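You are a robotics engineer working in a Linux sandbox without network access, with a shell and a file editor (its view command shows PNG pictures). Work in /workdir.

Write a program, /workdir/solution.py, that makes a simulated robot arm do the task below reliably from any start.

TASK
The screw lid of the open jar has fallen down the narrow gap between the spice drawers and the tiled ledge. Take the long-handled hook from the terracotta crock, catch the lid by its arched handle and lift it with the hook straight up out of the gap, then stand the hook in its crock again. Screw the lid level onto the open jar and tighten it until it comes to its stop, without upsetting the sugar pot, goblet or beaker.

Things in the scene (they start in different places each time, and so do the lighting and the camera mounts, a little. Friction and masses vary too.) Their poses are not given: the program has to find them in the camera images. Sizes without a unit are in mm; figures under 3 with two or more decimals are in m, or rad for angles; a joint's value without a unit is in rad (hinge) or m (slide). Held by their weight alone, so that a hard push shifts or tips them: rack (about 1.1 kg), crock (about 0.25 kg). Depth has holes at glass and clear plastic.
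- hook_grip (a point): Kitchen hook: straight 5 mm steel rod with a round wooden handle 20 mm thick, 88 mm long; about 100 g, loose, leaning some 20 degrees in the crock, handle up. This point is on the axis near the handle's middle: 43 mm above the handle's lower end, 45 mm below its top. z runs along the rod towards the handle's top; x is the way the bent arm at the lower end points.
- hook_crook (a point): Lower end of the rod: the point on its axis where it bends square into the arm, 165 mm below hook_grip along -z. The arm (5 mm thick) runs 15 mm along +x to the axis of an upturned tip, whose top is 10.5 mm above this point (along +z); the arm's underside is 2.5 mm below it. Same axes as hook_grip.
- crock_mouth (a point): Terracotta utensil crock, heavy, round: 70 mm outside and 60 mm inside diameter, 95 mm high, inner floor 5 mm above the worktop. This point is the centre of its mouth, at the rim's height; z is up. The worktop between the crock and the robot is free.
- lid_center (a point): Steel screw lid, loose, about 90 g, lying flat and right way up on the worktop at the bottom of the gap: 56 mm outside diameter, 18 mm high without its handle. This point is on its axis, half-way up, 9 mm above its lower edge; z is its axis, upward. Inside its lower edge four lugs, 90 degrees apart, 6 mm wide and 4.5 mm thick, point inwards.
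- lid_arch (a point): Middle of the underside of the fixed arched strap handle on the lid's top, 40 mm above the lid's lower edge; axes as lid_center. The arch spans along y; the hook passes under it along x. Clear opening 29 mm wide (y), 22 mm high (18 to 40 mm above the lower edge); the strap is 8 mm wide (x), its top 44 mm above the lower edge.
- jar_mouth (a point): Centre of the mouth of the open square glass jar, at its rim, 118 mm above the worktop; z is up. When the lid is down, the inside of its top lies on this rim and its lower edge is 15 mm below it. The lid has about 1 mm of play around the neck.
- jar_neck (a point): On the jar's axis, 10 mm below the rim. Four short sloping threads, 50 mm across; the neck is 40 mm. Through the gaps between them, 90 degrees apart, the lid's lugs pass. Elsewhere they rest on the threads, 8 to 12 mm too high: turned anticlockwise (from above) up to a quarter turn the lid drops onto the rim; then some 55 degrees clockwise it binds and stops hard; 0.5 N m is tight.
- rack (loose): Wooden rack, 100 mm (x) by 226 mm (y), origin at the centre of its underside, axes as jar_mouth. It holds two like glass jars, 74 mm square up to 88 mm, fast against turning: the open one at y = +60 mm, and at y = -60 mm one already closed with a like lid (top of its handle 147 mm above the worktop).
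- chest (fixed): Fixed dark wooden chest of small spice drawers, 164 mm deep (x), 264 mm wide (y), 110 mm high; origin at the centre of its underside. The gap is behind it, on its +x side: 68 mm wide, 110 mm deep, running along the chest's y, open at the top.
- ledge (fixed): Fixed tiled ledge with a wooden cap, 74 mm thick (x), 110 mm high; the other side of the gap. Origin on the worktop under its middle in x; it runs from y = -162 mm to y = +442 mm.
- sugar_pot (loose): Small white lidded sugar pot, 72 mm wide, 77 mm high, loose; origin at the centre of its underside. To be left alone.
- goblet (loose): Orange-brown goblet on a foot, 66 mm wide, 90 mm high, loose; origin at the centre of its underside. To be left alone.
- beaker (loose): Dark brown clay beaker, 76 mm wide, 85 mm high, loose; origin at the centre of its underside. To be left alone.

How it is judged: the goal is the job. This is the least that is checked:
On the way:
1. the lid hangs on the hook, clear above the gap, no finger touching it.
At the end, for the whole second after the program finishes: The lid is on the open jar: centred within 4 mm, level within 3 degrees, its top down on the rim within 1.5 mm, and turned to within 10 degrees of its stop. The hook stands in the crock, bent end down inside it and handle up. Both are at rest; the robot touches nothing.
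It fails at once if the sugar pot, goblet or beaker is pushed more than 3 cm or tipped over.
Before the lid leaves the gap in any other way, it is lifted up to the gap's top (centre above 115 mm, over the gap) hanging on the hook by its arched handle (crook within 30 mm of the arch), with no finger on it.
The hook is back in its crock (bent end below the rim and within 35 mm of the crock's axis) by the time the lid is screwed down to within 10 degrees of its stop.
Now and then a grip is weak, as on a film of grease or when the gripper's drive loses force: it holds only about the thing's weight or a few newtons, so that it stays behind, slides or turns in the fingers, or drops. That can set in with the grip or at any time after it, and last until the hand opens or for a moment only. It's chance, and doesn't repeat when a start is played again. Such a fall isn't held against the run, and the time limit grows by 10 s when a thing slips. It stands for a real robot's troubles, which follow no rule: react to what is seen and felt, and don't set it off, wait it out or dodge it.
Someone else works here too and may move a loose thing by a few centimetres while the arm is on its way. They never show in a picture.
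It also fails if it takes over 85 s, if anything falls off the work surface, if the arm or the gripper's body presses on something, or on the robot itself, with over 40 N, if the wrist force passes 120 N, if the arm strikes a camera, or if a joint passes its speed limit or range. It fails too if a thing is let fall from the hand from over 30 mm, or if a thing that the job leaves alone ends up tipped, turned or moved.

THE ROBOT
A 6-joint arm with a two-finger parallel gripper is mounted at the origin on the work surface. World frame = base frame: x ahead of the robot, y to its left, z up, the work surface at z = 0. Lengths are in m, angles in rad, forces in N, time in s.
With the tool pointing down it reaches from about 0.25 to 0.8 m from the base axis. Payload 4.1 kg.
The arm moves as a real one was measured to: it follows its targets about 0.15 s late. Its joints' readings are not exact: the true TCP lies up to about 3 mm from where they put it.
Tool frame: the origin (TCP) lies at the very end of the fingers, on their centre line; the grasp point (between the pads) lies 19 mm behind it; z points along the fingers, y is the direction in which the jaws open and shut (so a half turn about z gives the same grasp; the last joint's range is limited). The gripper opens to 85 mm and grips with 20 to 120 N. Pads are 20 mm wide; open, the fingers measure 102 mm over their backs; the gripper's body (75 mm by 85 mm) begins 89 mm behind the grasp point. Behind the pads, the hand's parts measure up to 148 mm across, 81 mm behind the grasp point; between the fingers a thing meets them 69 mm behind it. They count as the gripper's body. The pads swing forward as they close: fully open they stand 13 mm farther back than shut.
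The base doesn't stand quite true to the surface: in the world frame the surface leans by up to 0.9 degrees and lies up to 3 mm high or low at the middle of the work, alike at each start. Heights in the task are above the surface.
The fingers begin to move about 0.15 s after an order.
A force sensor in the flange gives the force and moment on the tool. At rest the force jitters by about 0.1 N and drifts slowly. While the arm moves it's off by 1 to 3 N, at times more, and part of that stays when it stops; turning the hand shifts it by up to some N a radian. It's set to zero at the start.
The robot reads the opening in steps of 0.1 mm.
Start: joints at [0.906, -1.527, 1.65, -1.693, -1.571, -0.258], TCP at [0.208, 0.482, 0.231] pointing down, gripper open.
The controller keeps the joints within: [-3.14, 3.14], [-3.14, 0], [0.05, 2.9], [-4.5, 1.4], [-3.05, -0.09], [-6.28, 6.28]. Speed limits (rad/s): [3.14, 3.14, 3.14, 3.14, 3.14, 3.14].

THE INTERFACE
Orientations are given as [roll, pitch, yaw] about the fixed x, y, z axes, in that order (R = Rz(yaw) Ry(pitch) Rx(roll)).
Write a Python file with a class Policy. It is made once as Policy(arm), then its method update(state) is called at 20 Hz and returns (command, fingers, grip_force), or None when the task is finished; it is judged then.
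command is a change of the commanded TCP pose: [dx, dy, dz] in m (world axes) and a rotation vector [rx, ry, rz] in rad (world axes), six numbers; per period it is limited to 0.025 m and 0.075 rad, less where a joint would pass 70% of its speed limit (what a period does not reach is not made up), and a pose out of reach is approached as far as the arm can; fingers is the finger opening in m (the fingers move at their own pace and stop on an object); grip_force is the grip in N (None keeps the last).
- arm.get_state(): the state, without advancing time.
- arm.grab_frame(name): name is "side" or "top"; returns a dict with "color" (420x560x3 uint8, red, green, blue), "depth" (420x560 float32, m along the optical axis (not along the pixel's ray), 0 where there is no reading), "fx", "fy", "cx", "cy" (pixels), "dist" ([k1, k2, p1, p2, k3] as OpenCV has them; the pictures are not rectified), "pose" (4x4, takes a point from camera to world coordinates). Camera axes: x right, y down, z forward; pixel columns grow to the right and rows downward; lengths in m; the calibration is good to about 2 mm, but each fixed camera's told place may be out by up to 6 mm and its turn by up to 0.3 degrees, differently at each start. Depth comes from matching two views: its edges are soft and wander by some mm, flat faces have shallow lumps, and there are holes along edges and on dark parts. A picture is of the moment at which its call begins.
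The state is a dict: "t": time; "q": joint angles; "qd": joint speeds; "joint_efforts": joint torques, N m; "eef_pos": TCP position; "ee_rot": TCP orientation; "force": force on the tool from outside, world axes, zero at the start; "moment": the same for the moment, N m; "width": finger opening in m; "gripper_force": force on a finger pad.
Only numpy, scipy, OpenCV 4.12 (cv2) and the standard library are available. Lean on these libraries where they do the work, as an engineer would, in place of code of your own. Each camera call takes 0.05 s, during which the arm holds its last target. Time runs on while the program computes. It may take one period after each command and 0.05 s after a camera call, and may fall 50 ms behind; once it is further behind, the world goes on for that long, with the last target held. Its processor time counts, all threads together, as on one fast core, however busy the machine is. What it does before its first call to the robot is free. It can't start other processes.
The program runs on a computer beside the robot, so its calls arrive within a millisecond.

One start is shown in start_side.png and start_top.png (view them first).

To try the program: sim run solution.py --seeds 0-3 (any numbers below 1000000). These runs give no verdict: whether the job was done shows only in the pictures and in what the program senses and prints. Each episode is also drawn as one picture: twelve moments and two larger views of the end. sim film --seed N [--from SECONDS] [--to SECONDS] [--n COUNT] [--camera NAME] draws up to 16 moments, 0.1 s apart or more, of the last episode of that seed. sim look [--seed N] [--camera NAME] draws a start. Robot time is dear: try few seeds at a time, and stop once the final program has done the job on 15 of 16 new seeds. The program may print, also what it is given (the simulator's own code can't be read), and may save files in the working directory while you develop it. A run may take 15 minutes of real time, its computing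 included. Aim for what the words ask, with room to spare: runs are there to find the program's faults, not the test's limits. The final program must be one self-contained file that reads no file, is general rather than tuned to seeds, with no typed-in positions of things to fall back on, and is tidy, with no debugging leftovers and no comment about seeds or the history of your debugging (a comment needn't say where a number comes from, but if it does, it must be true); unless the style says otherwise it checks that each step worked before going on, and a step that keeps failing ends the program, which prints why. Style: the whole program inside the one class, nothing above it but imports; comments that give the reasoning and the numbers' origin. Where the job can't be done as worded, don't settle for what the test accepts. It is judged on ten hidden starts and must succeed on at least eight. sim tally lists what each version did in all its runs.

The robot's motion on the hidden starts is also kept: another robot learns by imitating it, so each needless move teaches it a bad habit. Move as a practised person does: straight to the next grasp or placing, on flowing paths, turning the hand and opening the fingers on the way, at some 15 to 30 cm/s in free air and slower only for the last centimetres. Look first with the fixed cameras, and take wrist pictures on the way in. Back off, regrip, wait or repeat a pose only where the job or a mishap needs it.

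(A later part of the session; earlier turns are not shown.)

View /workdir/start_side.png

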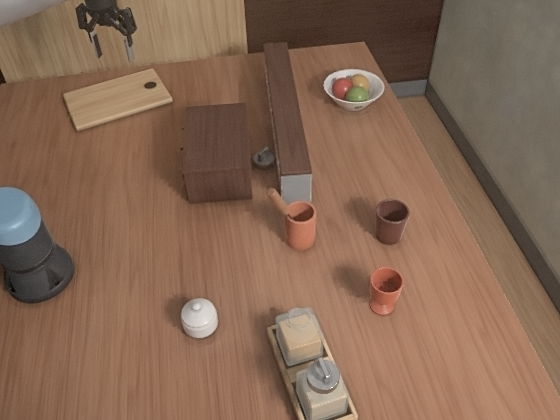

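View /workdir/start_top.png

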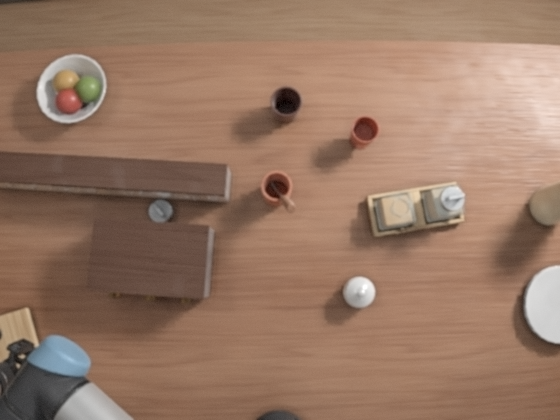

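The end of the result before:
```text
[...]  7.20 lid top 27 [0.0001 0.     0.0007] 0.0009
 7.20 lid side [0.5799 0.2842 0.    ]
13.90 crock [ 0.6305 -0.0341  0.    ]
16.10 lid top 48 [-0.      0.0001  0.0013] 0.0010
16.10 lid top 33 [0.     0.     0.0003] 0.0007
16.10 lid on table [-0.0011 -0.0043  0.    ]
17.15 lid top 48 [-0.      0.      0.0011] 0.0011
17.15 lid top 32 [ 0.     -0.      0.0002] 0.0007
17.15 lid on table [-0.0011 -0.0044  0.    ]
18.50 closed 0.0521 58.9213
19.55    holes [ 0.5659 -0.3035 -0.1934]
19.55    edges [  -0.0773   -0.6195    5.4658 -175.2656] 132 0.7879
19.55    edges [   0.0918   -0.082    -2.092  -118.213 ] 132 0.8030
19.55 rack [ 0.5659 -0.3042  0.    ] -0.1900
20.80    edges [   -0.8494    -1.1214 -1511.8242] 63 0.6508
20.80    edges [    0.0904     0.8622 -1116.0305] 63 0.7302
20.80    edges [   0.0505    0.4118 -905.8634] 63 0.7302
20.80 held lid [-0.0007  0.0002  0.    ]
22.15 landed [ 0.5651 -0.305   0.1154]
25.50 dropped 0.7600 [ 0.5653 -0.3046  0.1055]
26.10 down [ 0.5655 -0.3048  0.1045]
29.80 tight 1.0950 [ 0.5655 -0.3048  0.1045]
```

View /workdir/pics/film_11_0.png

```bash
cd /workdir; cat > pl.py <<'E'
import sys;from u import *
d=pickle.load(open('data/s%s.pkl'%sys.argv[1],'rb'));a,b=(float(x) for x in sys.argv[2:4]) if len(sys.argv)>2 else (0,99)
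L=[s for s in d['log'][1:] if a<=s['t']<=b];g=lambda k:np.array([s[k] for s in L]);t=g('t')
p=g('p');yaw=np.unwrap(g('ee_rot')[:,2])
plot(t,[('xy',(p[:,:2]-p[-1,:2])*1e3),('z',np.c_[p[:,2],g('sent')[:,2]]*1e3),('speed',np.linalg.norm(np.gradient(g('eef_pos'),t,axis=0),axis=1)),('yaw',np.degrees(yaw)),('F',g('force')),('M',g('moment')),('w',g('width')*1e3),('gf',g('gripper_force'))])
E
cat > fr.py <<'E'
import sys;from u import *;from solution import Policy;from types import SimpleNamespace as NS
d=pickle.load(open('data/s%s.pkl'%sys.argv[1],'rb'));a,b=(float(x) for x in sys.argv[2:4]) if len(sys.argv)>2 else (0,99)
P=Policy(None);ims=[]
for f in d['frames']:
    if a<=f['t']<=b:
        v=NS(camera=d['cameras'][f['name']]);z=f['p'][2]
        c=P.project(v,f['p']+f['R'].apply([0,0,.1 if z>.15 and f['t']<16 else 0])).astype(int)+100
        im=np.pad(f['color'],((100,100),(100,100),(0,0)))[c[1]-56:c[1]+56,c[0]-45:c[0]+45,::-1]
        if im.shape[:2]!=(112,90):continue
        im=cv2.resize((255*(im/255)**.8).astype(np.uint8),None,fx=4,fy=4,interpolation=cv2.INTER_CUBIC);cv2.putText(im,'%.2f'%f['t'],(5,20),0,.6,(0,255,255),2);ims.append(im)
ims=ims[:20];ims+=[ims[0]*0]*(-len(ims)%5)
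cv2.imwrite('o.png',np.vstack([np.hstack(ims[i:i+5]) for i in range(0,len(ims),5)]))
E
python3 pl.py 0; cp p.png p0.png; python3 pl.py 0 20.5 31; python3 fr.py 0 2 99
```

View /workdir/p.png

View /workdir/o.png

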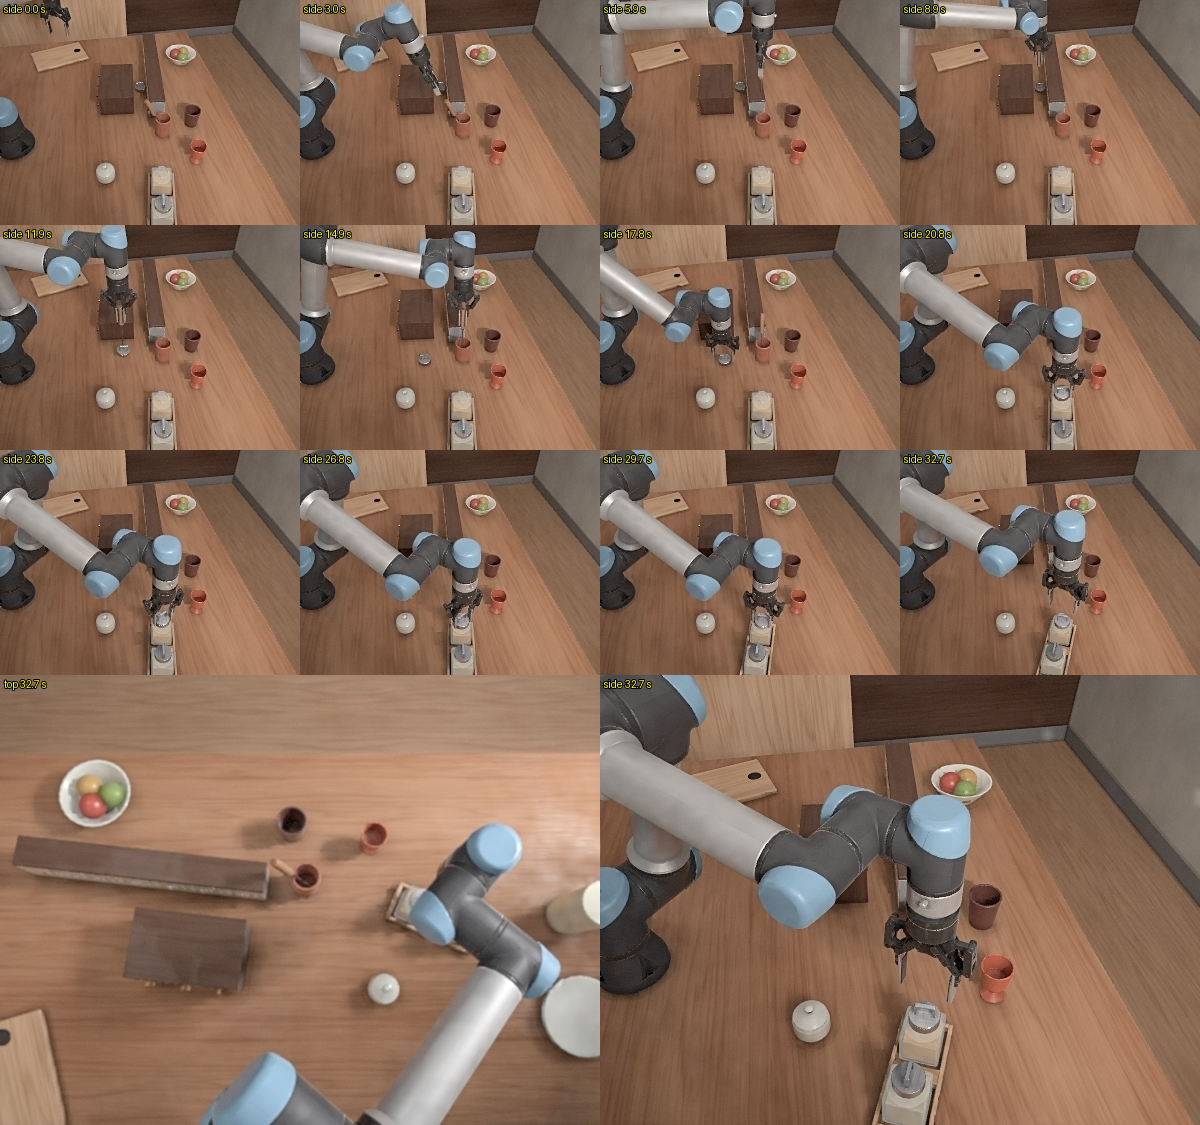

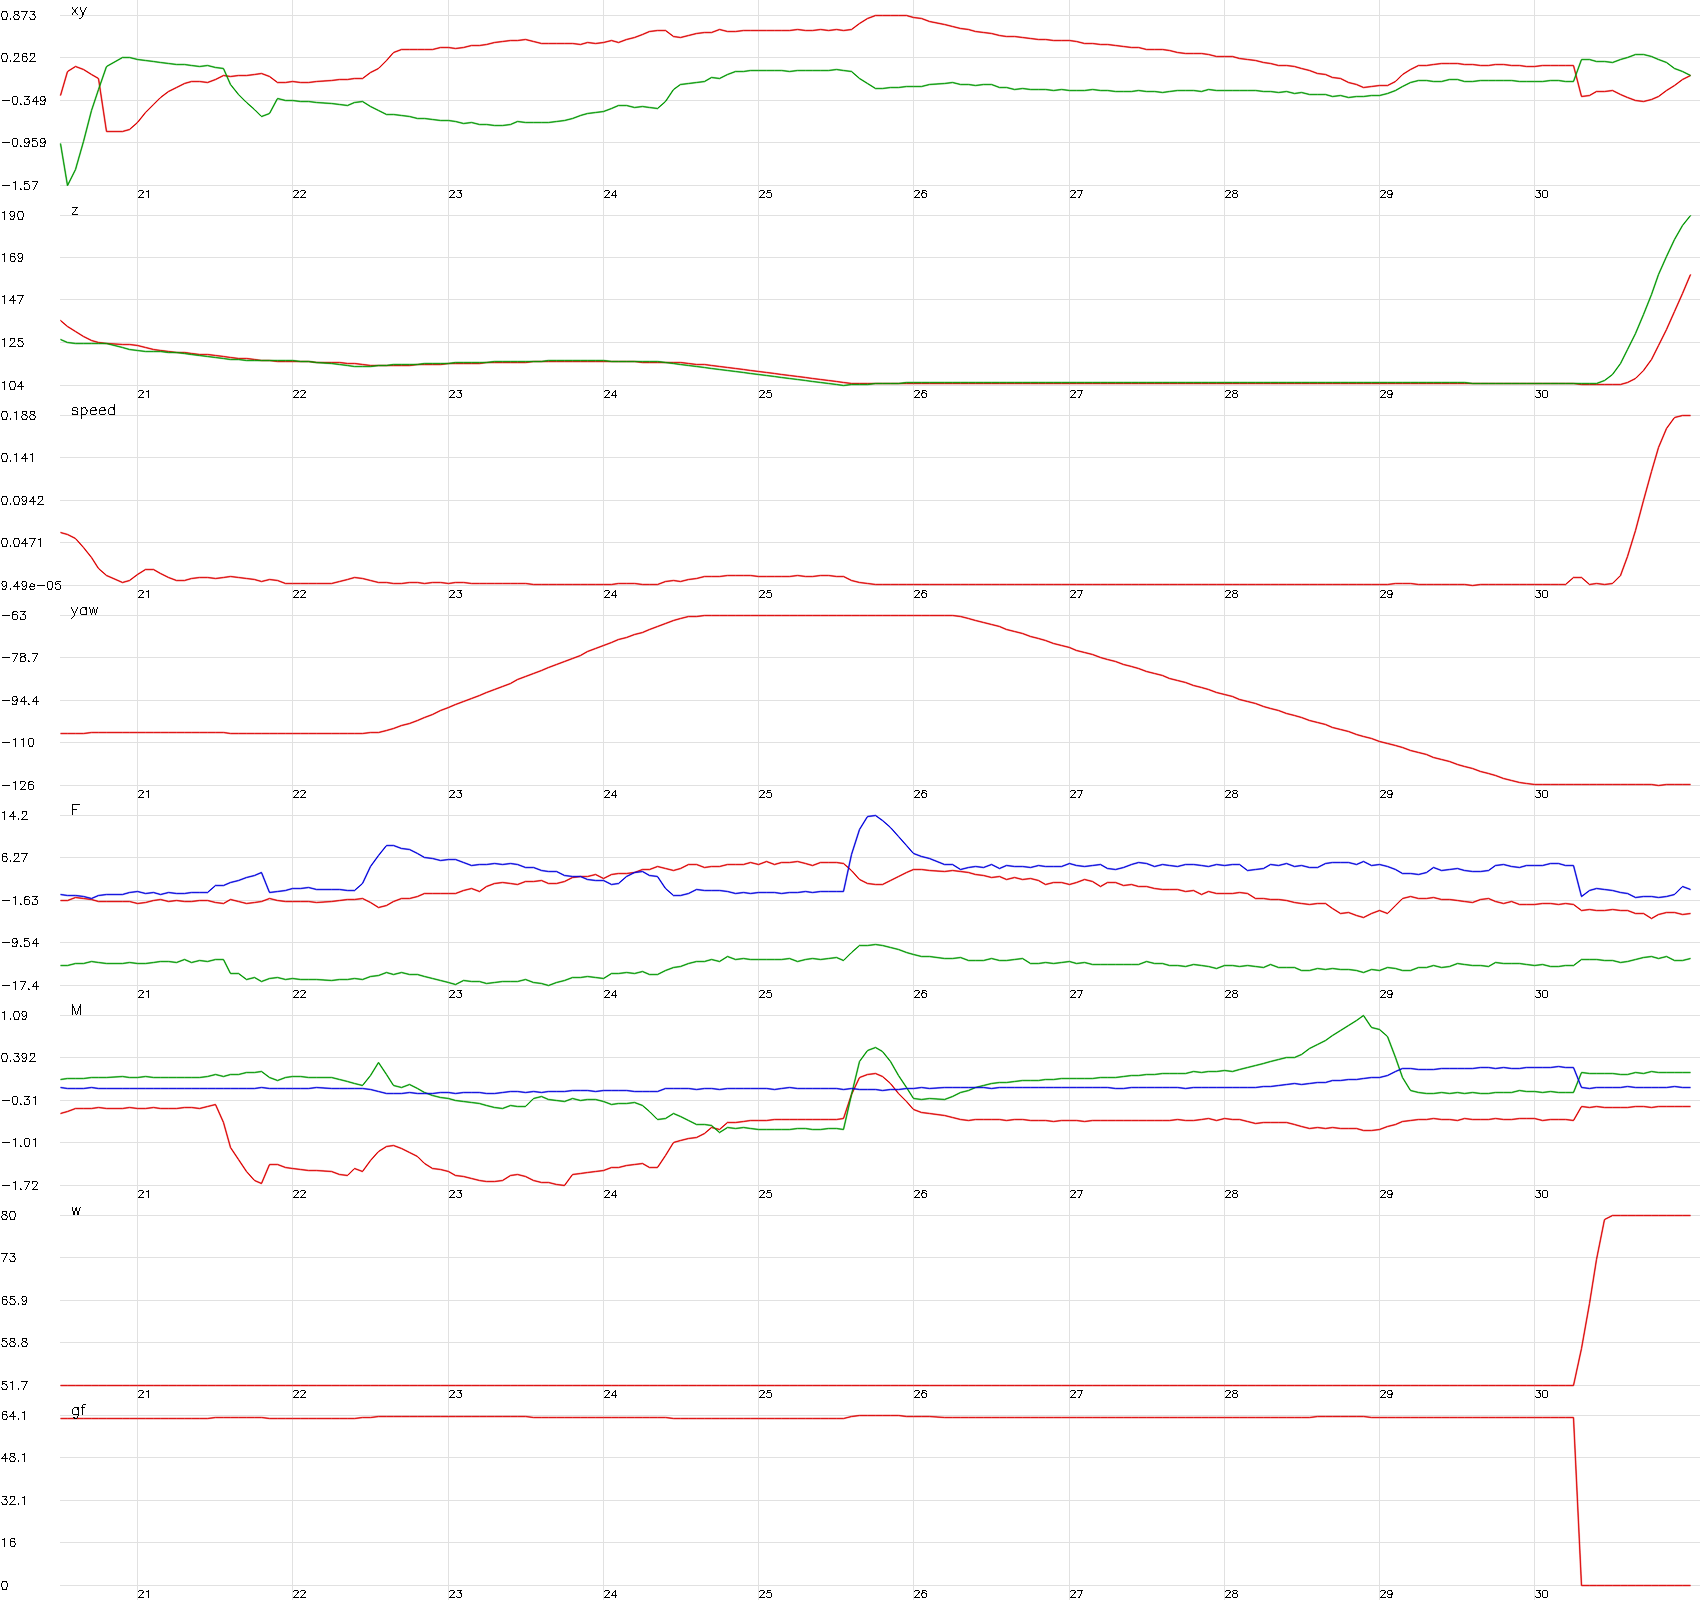

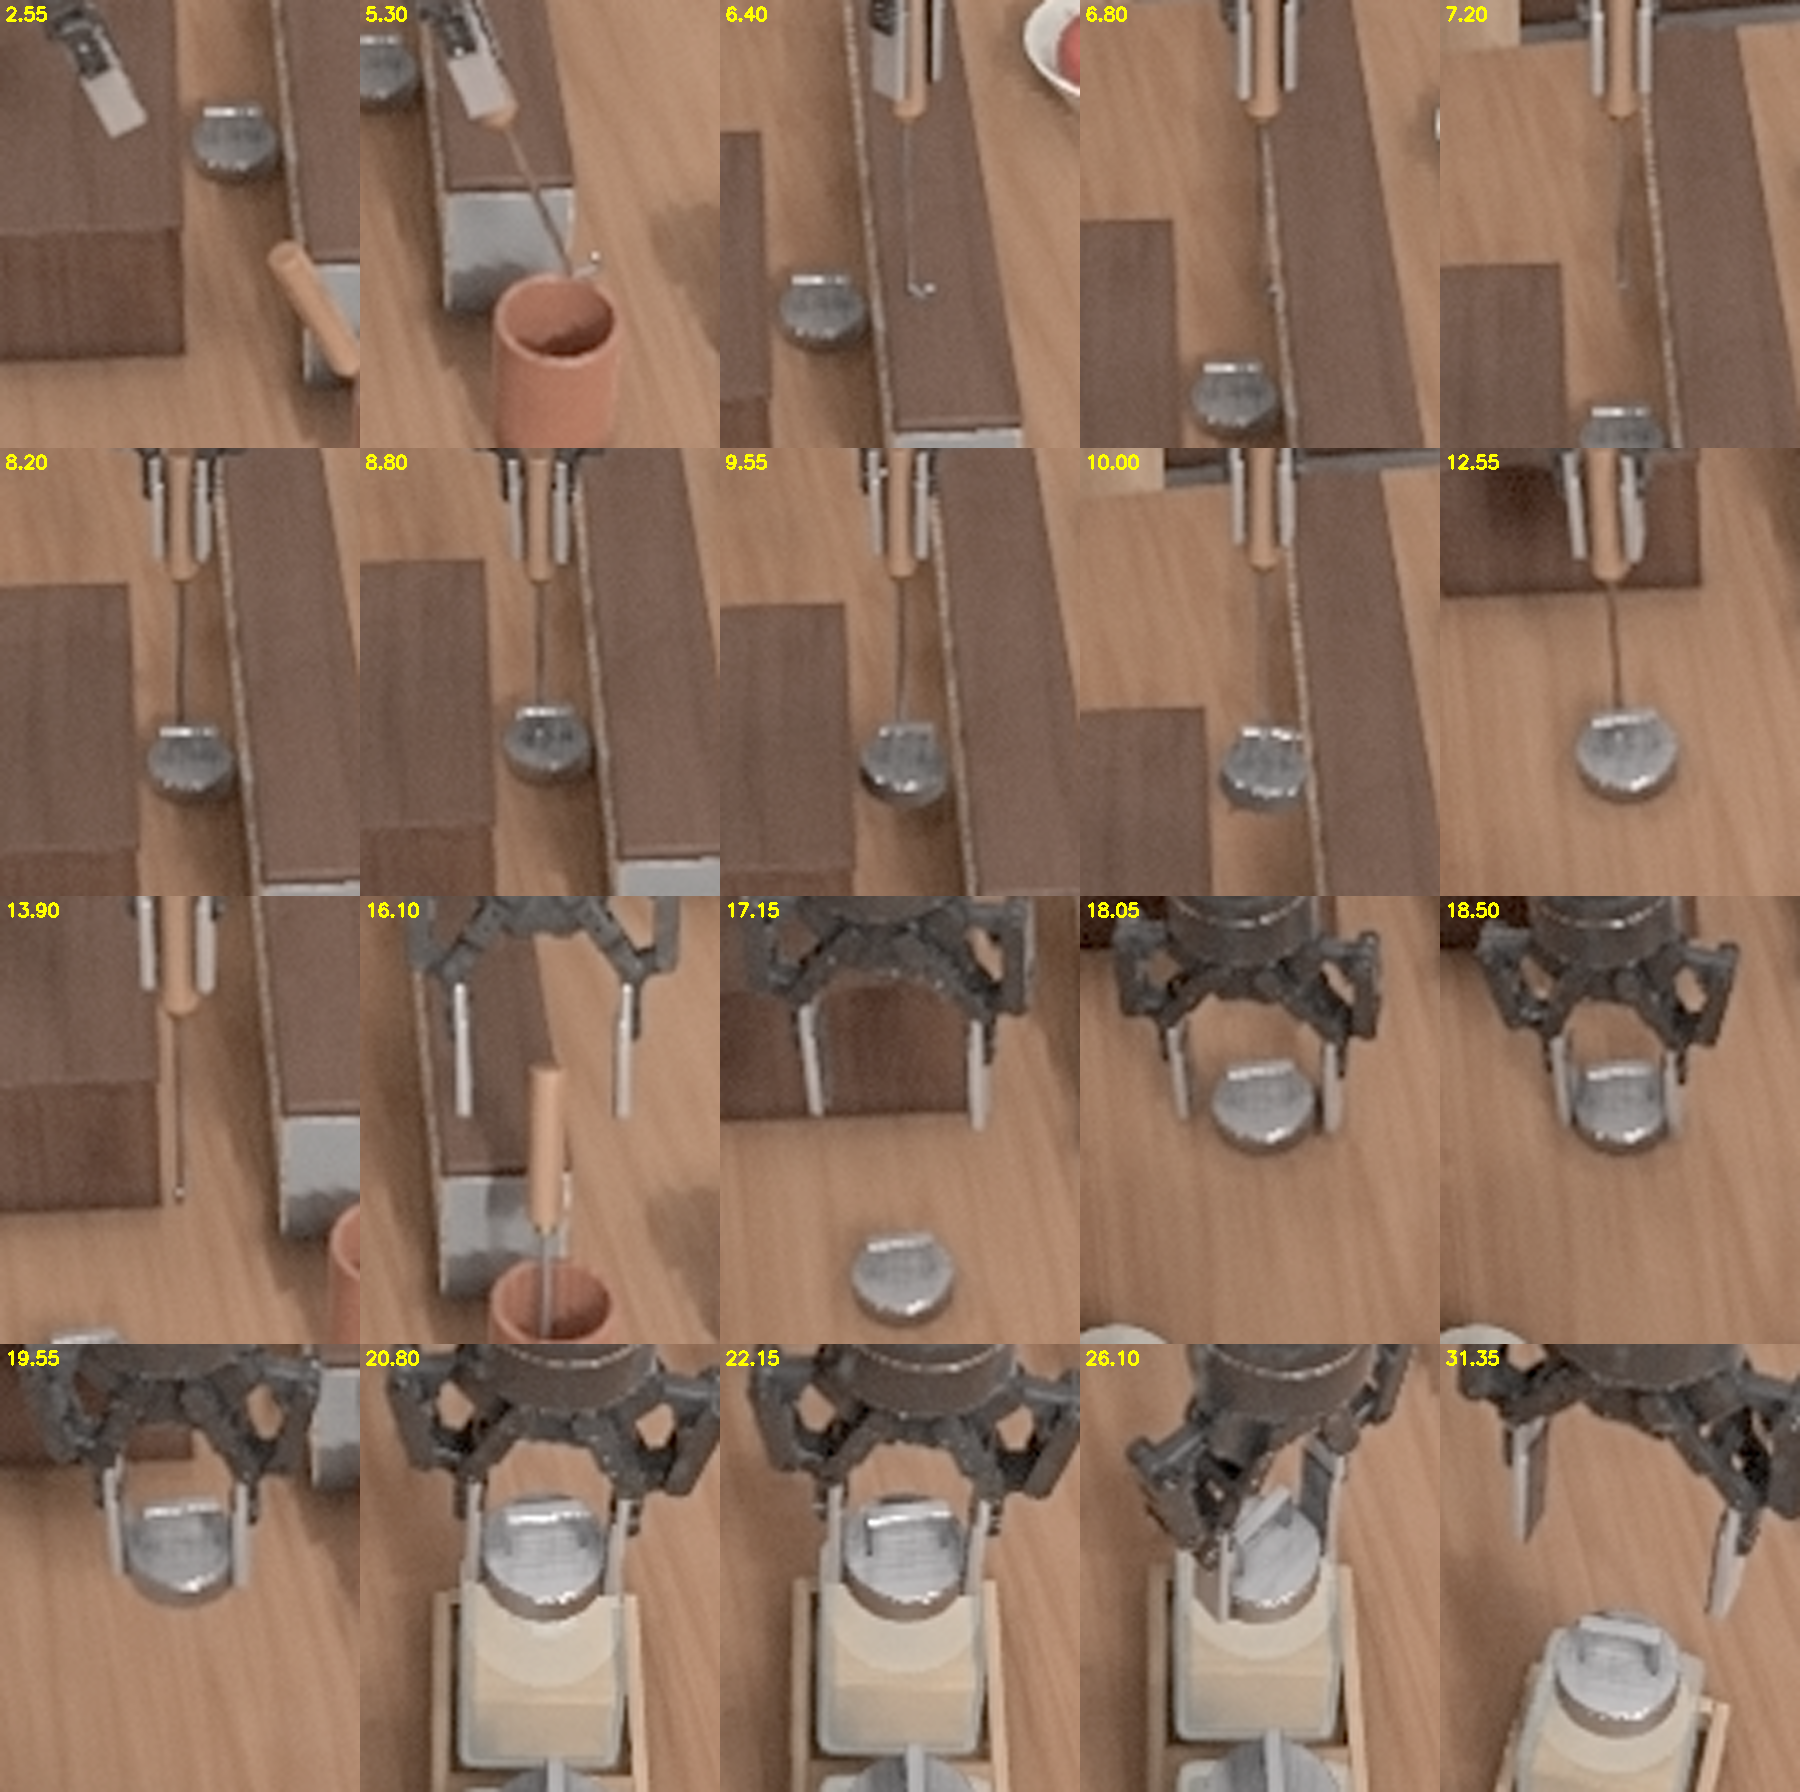

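View /workdir/p0.png

```bash
cd /workdir; cat > tb.py <<'E'
import sys;from u import *
np.set_printoptions(precision=2,suppress=True,linewidth=200,floatmode='fixed',sign=' ')
d=pickle.load(open('data/s%s.pkl'%sys.argv[1],'rb'));a,b=(float(x) for x in sys.argv[2:4]);st=int(sys.argv[4]) if len(sys.argv)>4 else 1
L=[s for s in d['log'][1:] if a<=s['t']<=b];s0=L[0]
for s in L[::st]: print('%.2f'%s['t'],s['p']*1e3,(s['sent']-s['p'])*1e3,'%.1f'%np.degrees(s['ee_rot'][2]),s['force']-s0['force'],s['moment']-s0['moment'],'%.1f %.1f'%(s['width']*1e3,s['gripper_force']))
E
python3 tb.py 0 21.3 30.3 2
```

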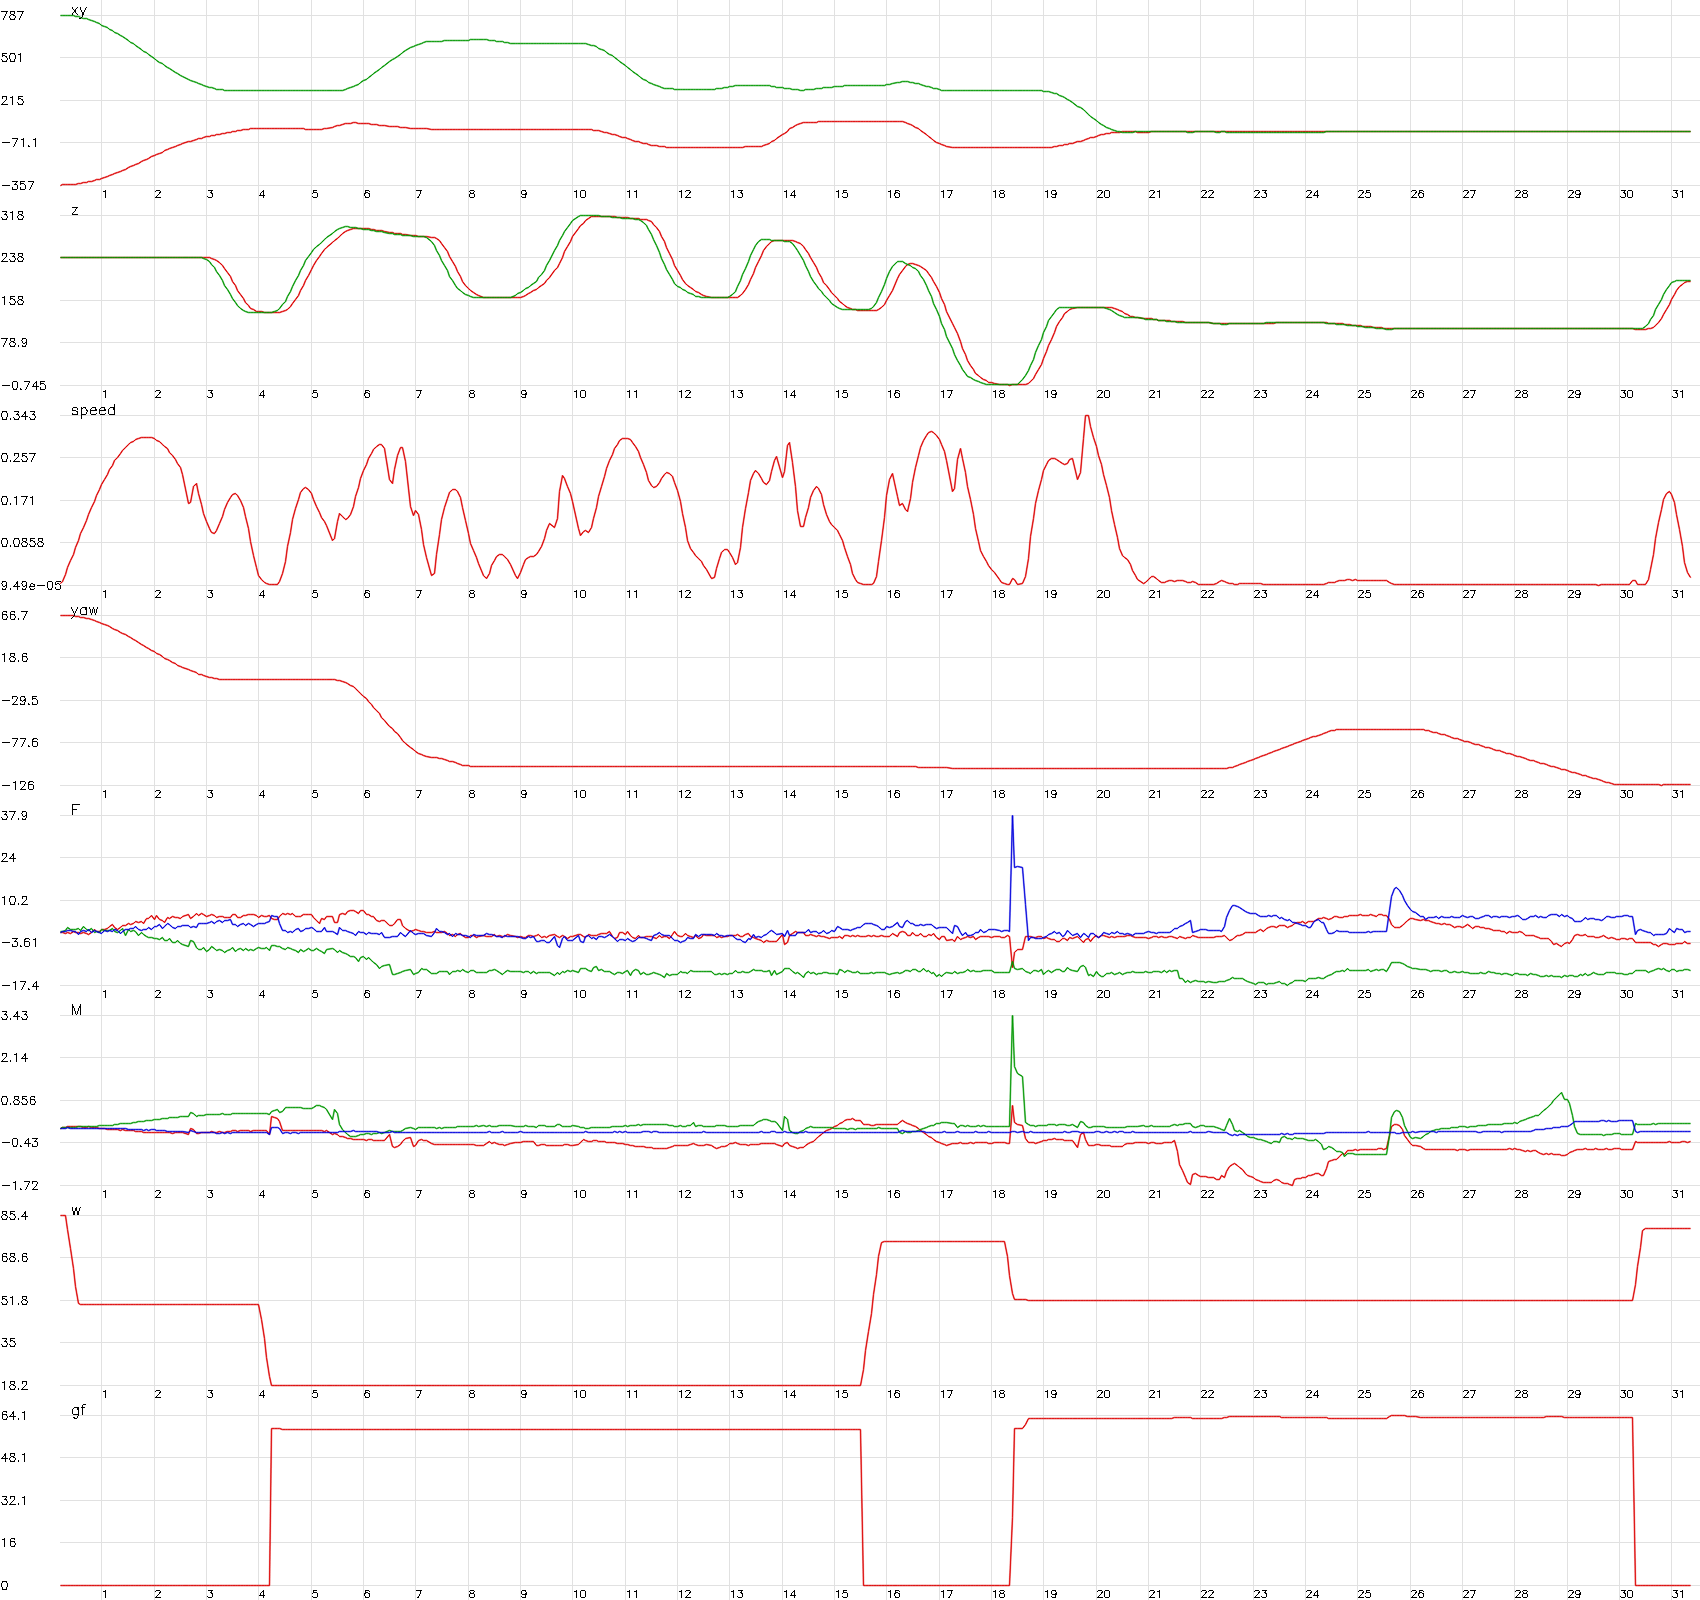

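```text
21.30 [ 564.86 -305.09  120.31] [ 0.86  0.34 -0.67] -106.6 [ 0.00  0.00  0.00] [ 0.00  0.00  0.00] 51.7 62.9
21.40 [ 564.89 -305.11  119.59] [ 0.84  0.36 -0.96] -106.6 [ 0.27 -0.06  0.20] [-0.01 -0.00 -0.00] 51.7 62.9
21.50 [ 564.92 -305.13  118.72] [ 0.81  0.37 -1.08] -106.6 [-0.09  0.08  1.43] [ 0.05  0.05 -0.01] 51.7 63.1
21.60 [ 564.96 -305.38  117.94] [ 0.77  0.62 -1.30] -106.6 [ 0.37 -2.48  2.01] [-0.67  0.04 -0.00] 51.7 63.1
21.70 [ 564.97 -305.64  117.10] [ 0.76  0.88 -0.56] -106.6 [-0.26 -3.72  2.94] [-1.06  0.08 -0.00] 51.7 63.2
21.80 [ 565.00 -305.83  116.56] [ 0.73  1.07 -0.08] -106.6 [ 0.13 -4.03  3.92] [-1.26  0.10  0.01] 51.7 63.3
21.90 [ 564.87 -305.58  115.95] [ 0.86  0.82  0.33] -106.6 [ 0.29 -3.33  0.30] [-0.94 -0.04  0.00] 51.7 62.9
22.00 [ 564.88 -305.60  115.77] [ 0.84  0.84  0.34] -106.6 [-0.00 -3.54  0.92] [-1.01  0.02 -0.01] 51.7 62.9
22.10 [ 564.88 -305.62  115.60] [ 0.85  0.86  0.34] -106.6 [ 0.05 -3.72  1.10] [-1.03 -0.00 -0.00] 51.7 63.0
22.25 [ 564.90 -305.65  115.38] [ 0.83  0.89 -0.43] -106.6 [ 0.02 -3.93  0.78] [-1.06 -0.00  0.00] 51.7 63.0
22.35 [ 564.92 -305.68  115.01] [ 0.81  0.93 -1.06] -106.6 [ 0.39 -3.59  0.57] [-1.12 -0.06 -0.01] 51.7 63.0
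22.45 [ 564.92 -305.62  114.16] [ 0.82  0.86 -0.74] -106.6 [ 0.60 -3.62  1.88] [-1.06 -0.13 -0.00] 51.7 63.1
22.55 [ 565.07 -305.75  113.71] [ 0.69  0.98 -0.07] -106.3 [-1.02 -2.94  7.12] [-0.72  0.24 -0.06] 51.7 63.6
22.65 [ 565.30 -305.81  113.76] [ 0.48  1.04  0.27] -104.9 [ 0.12 -2.73  8.85] [-0.63 -0.13 -0.08] 51.7 63.7
22.75 [ 565.35 -305.83  113.95] [ 0.46  1.06  0.43] -102.9 [ 0.70 -2.65  8.21] [-0.75 -0.12 -0.07] 51.7 63.7
22.85 [ 565.35 -305.87  114.19] [ 0.48  1.09  0.47] -100.7 [ 1.58 -3.17  6.76] [-0.93 -0.24 -0.08] 51.7 63.5
22.95 [ 565.37 -305.90  114.43] [ 0.49  1.12  0.46] -98.4 [ 1.55 -3.77  6.09] [-1.03 -0.33 -0.07] 51.7 63.5
23.05 [ 565.37 -305.91  114.65] [ 0.52  1.13  0.47] -96.1 [ 1.56 -4.55  6.31] [-1.13 -0.38 -0.08] 51.7 63.4
23.15 [ 565.40 -305.93  114.89] [ 0.51  1.14  0.41] -93.8 [ 2.55 -4.00  5.21] [-1.17 -0.40 -0.07] 51.7 63.4
23.25 [ 565.41 -305.95  115.09] [ 0.52  1.17  0.38] -91.6 [ 2.93 -4.45  5.38] [-1.22 -0.47 -0.08] 51.7 63.4
23.35 [ 565.47 -305.97  115.29] [ 0.49  1.18  0.36] -89.3 [ 3.63 -4.12  5.30] [-1.20 -0.51 -0.08] 51.7 63.4
23.45 [ 565.48 -305.91  115.46] [ 0.51  1.14  0.38] -87.0 [ 3.15 -3.95  5.43] [-1.11 -0.47 -0.06] 51.7 63.4
23.55 [ 565.46 -305.92  115.59] [ 0.55  1.14  0.38] -84.7 [ 3.81 -4.14  4.88] [-1.22 -0.34 -0.05] 51.7 63.4
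23.65 [ 565.43 -305.92  115.70] [ 0.61  1.15  0.38] -82.4 [ 3.34 -4.69  4.07] [-1.24 -0.36 -0.05] 51.7 63.3
23.75 [ 565.43 -305.90  115.77] [ 0.63  1.13  0.39] -80.1 [ 3.72 -3.93  3.41] [-1.28 -0.39 -0.06] 51.7 63.3
23.85 [ 565.43 -305.82  115.81] [ 0.66  1.06  0.39] -77.8 [ 4.70 -3.23  3.07] [-1.10 -0.37 -0.04] 51.7 63.2
23.95 [ 565.43 -305.77  115.84] [ 0.68  1.02  0.37] -75.5 [ 5.15 -3.35  2.46] [-1.06 -0.36 -0.05] 51.7 63.2
24.05 [ 565.47 -305.72  115.85] [ 0.65  0.97 -0.14] -73.2 [ 5.06 -2.51  1.61] [-0.98 -0.44 -0.04] 51.7 63.1
24.15 [ 565.49 -305.67  115.70] [ 0.66  0.93  0.01] -71.2 [ 5.30 -2.42  3.20] [-0.96 -0.42 -0.03] 51.7 63.2
24.25 [ 565.57 -305.69  115.55] [ 0.60  0.96  0.25] -69.5 [ 6.06 -2.20  4.15] [-0.93 -0.46 -0.05] 51.7 63.3
24.35 [ 565.63 -305.71  115.52] [ 0.56  1.00  0.33] -67.4 [ 6.59 -2.70  3.17] [-1.00 -0.70 -0.05] 51.7 63.2
24.45 [ 565.54 -305.45  115.26] [ 0.65  0.73 -0.41] -65.2 [ 5.72 -1.46 -0.31] [-0.57 -0.60 -0.00] 51.7 63.0
24.55 [ 565.55 -305.36  114.83] [ 0.64  0.64 -0.98] -63.7 [ 6.88 -0.65  0.05] [-0.51 -0.71 -0.00] 51.7 63.0
24.65 [ 565.59 -305.33  114.08] [ 0.60  0.61 -1.23] -63.2 [ 6.40 -0.31  0.47] [-0.43 -0.77  0.00] 51.7 63.0
24.75 [ 565.63 -305.29  113.17] [ 0.56  0.58 -1.32] -63.1 [ 6.64 -0.24  0.50] [-0.36 -0.91 -0.01] 51.7 63.0
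24.85 [ 565.61 -305.20  112.10] [ 0.58  0.48 -1.25] -63.0 [ 7.01  0.03  0.05] [-0.25 -0.84 -0.01] 51.7 62.9
24.95 [ 565.61 -305.18  111.09] [ 0.58  0.46 -1.24] -63.0 [ 7.25  0.11  0.05] [-0.22 -0.85 -0.00] 51.7 62.9
25.05 [ 565.62 -305.18  110.10] [ 0.57  0.46 -1.26] -63.0 [ 7.42  0.04  0.12] [-0.21 -0.85 -0.01] 51.7 62.9
25.15 [ 565.62 -305.17  109.10] [ 0.57  0.46 -1.25] -63.0 [ 7.24  0.13  0.05] [-0.20 -0.86 -0.00] 51.7 62.9
25.25 [ 565.63 -305.18  108.10] [ 0.55  0.46 -1.25] -63.0 [ 7.44 -0.29  0.19] [-0.20 -0.85 -0.01] 51.7 63.0
25.35 [ 565.62 -305.18  107.11] [ 0.56  0.46 -1.26] -63.0 [ 6.72  0.25  0.27] [-0.20 -0.85  0.00] 51.7 62.9
25.45 [ 565.62 -305.17  106.09] [ 0.57  0.45 -1.25] -63.0 [ 7.36  0.31  0.36] [-0.19 -0.85 -0.01] 51.7 62.9
25.55 [ 565.62 -305.18  105.10] [ 0.56  0.46 -1.25] -63.0 [ 7.14 -0.15  0.45] [-0.19 -0.85 -0.01] 51.7 62.9
25.65 [ 565.72 -305.28  104.59] [ 0.46  0.57 -0.56] -63.0 [  4.09   2.62  11.85] [ 0.50  0.27 -0.02] 51.7 63.9
25.75 [ 565.84 -305.43  104.55] [ 0.35  0.71 -0.15] -63.0 [  3.29   2.77  14.59] [ 0.56  0.49 -0.03] 51.7 64.1
25.85 [ 565.84 -305.42  104.57] [ 0.35  0.71  0.14] -63.0 [  3.99   2.25  12.18] [ 0.39  0.26 -0.02] 51.7 64.0
25.95 [ 565.84 -305.41  104.65] [ 0.35  0.69  0.24] -63.0 [ 5.39  1.40  8.92] [ 0.09 -0.16 -0.00] 51.7 63.7
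26.05 [ 565.79 -305.40  104.67] [ 0.40  0.69  0.30] -63.0 [ 6.00  0.68  6.81] [-0.09 -0.37  0.01] 51.7 63.5
26.20 [ 565.70 -305.36  104.69] [ 0.47  0.64  0.31] -63.0 [ 5.64  0.31  5.31] [-0.13 -0.36  0.01] 51.7 63.4
26.30 [ 565.64 -305.37  104.69] [ 0.51  0.64  0.31] -63.6 [ 5.61  0.37  4.41] [-0.20 -0.25  0.01] 51.7 63.3
26.40 [ 565.61 -305.39  104.71] [ 0.53  0.65  0.28] -65.0 [ 5.08 -0.22  5.04] [-0.19 -0.16  0.01] 51.7 63.3
26.50 [ 565.57 -305.38  104.70] [ 0.55  0.64  0.30] -66.6 [ 4.49  0.16  5.40] [-0.20 -0.10 -0.00] 51.7 63.4
26.60 [ 565.54 -305.42  104.69] [ 0.57  0.67  0.30] -68.3 [ 4.10 -0.21  5.15] [-0.22 -0.07  0.01] 51.7 63.4
26.70 [ 565.51 -305.43  104.68] [ 0.57  0.67  0.29] -70.0 [ 4.16  0.17  4.92] [-0.21 -0.05  0.01] 51.7 63.4
26.80 [ 565.49 -305.45  104.70] [ 0.58  0.68  0.27] -71.7 [ 3.95 -0.63  5.18] [-0.22 -0.05  0.01] 51.7 63.4
26.90 [ 565.47 -305.46  104.69] [ 0.58  0.69  0.28] -73.4 [ 3.53 -0.62  5.02] [-0.22 -0.03  0.01] 51.7 63.4
27.00 [ 565.47 -305.46  104.70] [ 0.56  0.69  0.28] -75.2 [ 3.23 -0.29  5.56] [-0.21 -0.02  0.02] 51.7 63.4
27.10 [ 565.43 -305.46  104.68] [ 0.58  0.69  0.30] -76.9 [ 4.19 -0.50  4.94] [-0.22 -0.02  0.01] 51.7 63.4
27.20 [ 565.41 -305.47  104.69] [ 0.58  0.69  0.29] -78.6 [ 2.87 -0.82  5.37] [-0.21  0.00  0.01] 51.7 63.4
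27.30 [ 565.40 -305.47  104.70] [ 0.57  0.69  0.26] -80.3 [ 3.56 -0.91  4.45] [-0.22  0.01 -0.00] 51.7 63.4
27.40 [ 565.37 -305.47  104.68] [ 0.58  0.69  0.28] -82.0 [ 3.15 -0.80  5.39] [-0.21  0.03  0.01] 51.7 63.4
27.50 [ 565.35 -305.48  104.68] [ 0.58  0.69  0.30] -83.7 [ 2.80 -0.36  5.64] [-0.21  0.04  0.01] 51.7 63.4
27.60 [ 565.34 -305.49  104.70] [ 0.58  0.70  0.28] -85.5 [ 2.35 -0.75  5.36] [-0.21  0.06  0.01] 51.7 63.4
27.70 [ 565.31 -305.47  104.67] [ 0.59  0.69  0.31] -87.2 [ 2.26 -1.10  4.96] [-0.21  0.06  0.01] 51.7 63.4
27.80 [ 565.29 -305.46  104.69] [ 0.59  0.68  0.30] -88.9 [ 2.02 -0.86  5.30] [-0.22  0.09  0.01] 51.7 63.4
27.90 [ 565.27 -305.45  104.69] [ 0.59  0.67  0.30] -90.6 [ 1.93 -1.29  5.07] [-0.19  0.09  0.01] 51.7 63.4
28.00 [ 565.25 -305.46  104.68] [ 0.59  0.68  0.32] -92.3 [ 1.59 -1.06  5.20] [-0.19  0.11  0.01] 51.7 63.4
28.10 [ 565.22 -305.46  104.68] [ 0.60  0.68  0.33] -94.1 [ 1.77 -1.19  5.33] [-0.20  0.13  0.01] 51.7 63.4
28.20 [ 565.19 -305.47  104.69] [ 0.62  0.69  0.29] -95.8 [ 0.68 -1.32  4.44] [-0.26  0.20  0.02] 51.7 63.4
28.30 [ 565.15 -305.48  104.67] [ 0.64  0.70  0.30] -97.5 [ 0.48 -0.89  5.33] [-0.25  0.27  0.03] 51.7 63.4
28.40 [ 565.11 -305.48  104.67] [ 0.66  0.71  0.32] -99.2 [ 0.23 -1.38  5.62] [-0.25  0.33  0.07] 51.7 63.4
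28.50 [ 565.07 -305.49  104.65] [ 0.68  0.73  0.33] -100.9 [-0.35 -2.06  5.21] [-0.32  0.39  0.07] 51.7 63.4
28.60 [ 565.01 -305.52  104.64] [ 0.73  0.76  0.33] -102.7 [-0.35 -1.60  4.85] [-0.34  0.54  0.10] 51.7 63.4
28.70 [ 564.95 -305.54  104.63] [ 0.77  0.79  0.36] -104.4 [-1.19 -1.70  5.83] [-0.34  0.69  0.12] 51.7 63.4
28.80 [ 564.88 -305.56  104.64] [ 0.82  0.81  0.38] -106.1 [-2.04 -1.87  5.79] [-0.35  0.86  0.14] 51.7 63.4
28.90 [ 564.80 -305.55  104.64] [ 0.88  0.81  0.41] -107.8 [-2.99 -2.30  5.89] [-0.38  1.03  0.17] 51.7 63.4
29.00 [ 564.83 -305.53  104.65] [ 0.83  0.79  0.40] -109.5 [-1.66 -2.01  5.46] [-0.36  0.80  0.18] 51.7 63.4
29.10 [ 564.89 -305.46  104.64] [ 0.76  0.73  0.40] -111.2 [-0.68 -1.68  4.54] [-0.28  0.33  0.27] 51.7 63.3
29.20 [ 565.07 -305.35  104.64] [ 0.56  0.63  0.34] -113.0 [ 0.92 -1.94  3.68] [-0.22 -0.22  0.33] 51.7 63.2
29.30 [ 565.12 -305.32  104.62] [ 0.49  0.61  0.30] -114.7 [ 0.69 -1.45  3.89] [-0.20 -0.26  0.31] 51.7 63.2
29.40 [ 565.14 -305.33  104.65] [ 0.45  0.62  0.26] -116.4 [ 0.42 -1.49  4.34] [-0.20 -0.25  0.32] 51.7 63.3
29.50 [ 565.14 -305.31  104.61] [ 0.44  0.62  0.27] -118.1 [ 0.19 -0.69  4.72] [-0.21 -0.25  0.32] 51.7 63.3
29.60 [ 565.13 -305.33  104.63] [ 0.43  0.64  0.22] -119.8 [-0.11 -1.15  4.14] [-0.20 -0.25  0.33] 51.7 63.3
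29.70 [ 565.12 -305.32  104.62] [ 0.43  0.65  0.19] -121.5 [ 0.58 -1.30  4.19] [-0.20 -0.26  0.34] 51.7 63.3
29.80 [ 565.13 -305.32  104.62] [ 0.41  0.65  0.20] -123.3 [-0.37 -0.75  5.35] [-0.20 -0.25  0.35] 51.7 63.4
29.90 [ 565.11 -305.33  104.60] [ 0.43  0.66  0.21] -124.8 [-0.48 -0.65  4.91] [-0.18 -0.22  0.32] 51.7 63.4
30.00 [ 565.11 -305.34  104.61] [ 0.44  0.67  0.20] -125.5 [-0.52 -0.98  5.14] [-0.19 -0.23  0.34] 51.7 63.4
30.10 [ 565.12 -305.32  104.62] [ 0.42  0.66  0.19] -125.7 [-0.38 -1.25  5.58] [-0.20 -0.24  0.34] 51.7 63.4
30.20 [ 565.11 -305.33  104.61] [ 0.43  0.67  0.20] -125.7 [-0.39 -1.09  5.26] [-0.20 -0.25  0.35] 51.7 63.4
30.30 [ 564.67 -305.02  103.91] [ 0.87  0.35  0.91] -125.7 [-1.64 -0.01 -0.48] [ 0.02  0.08  0.02] 57.8 0.0
```

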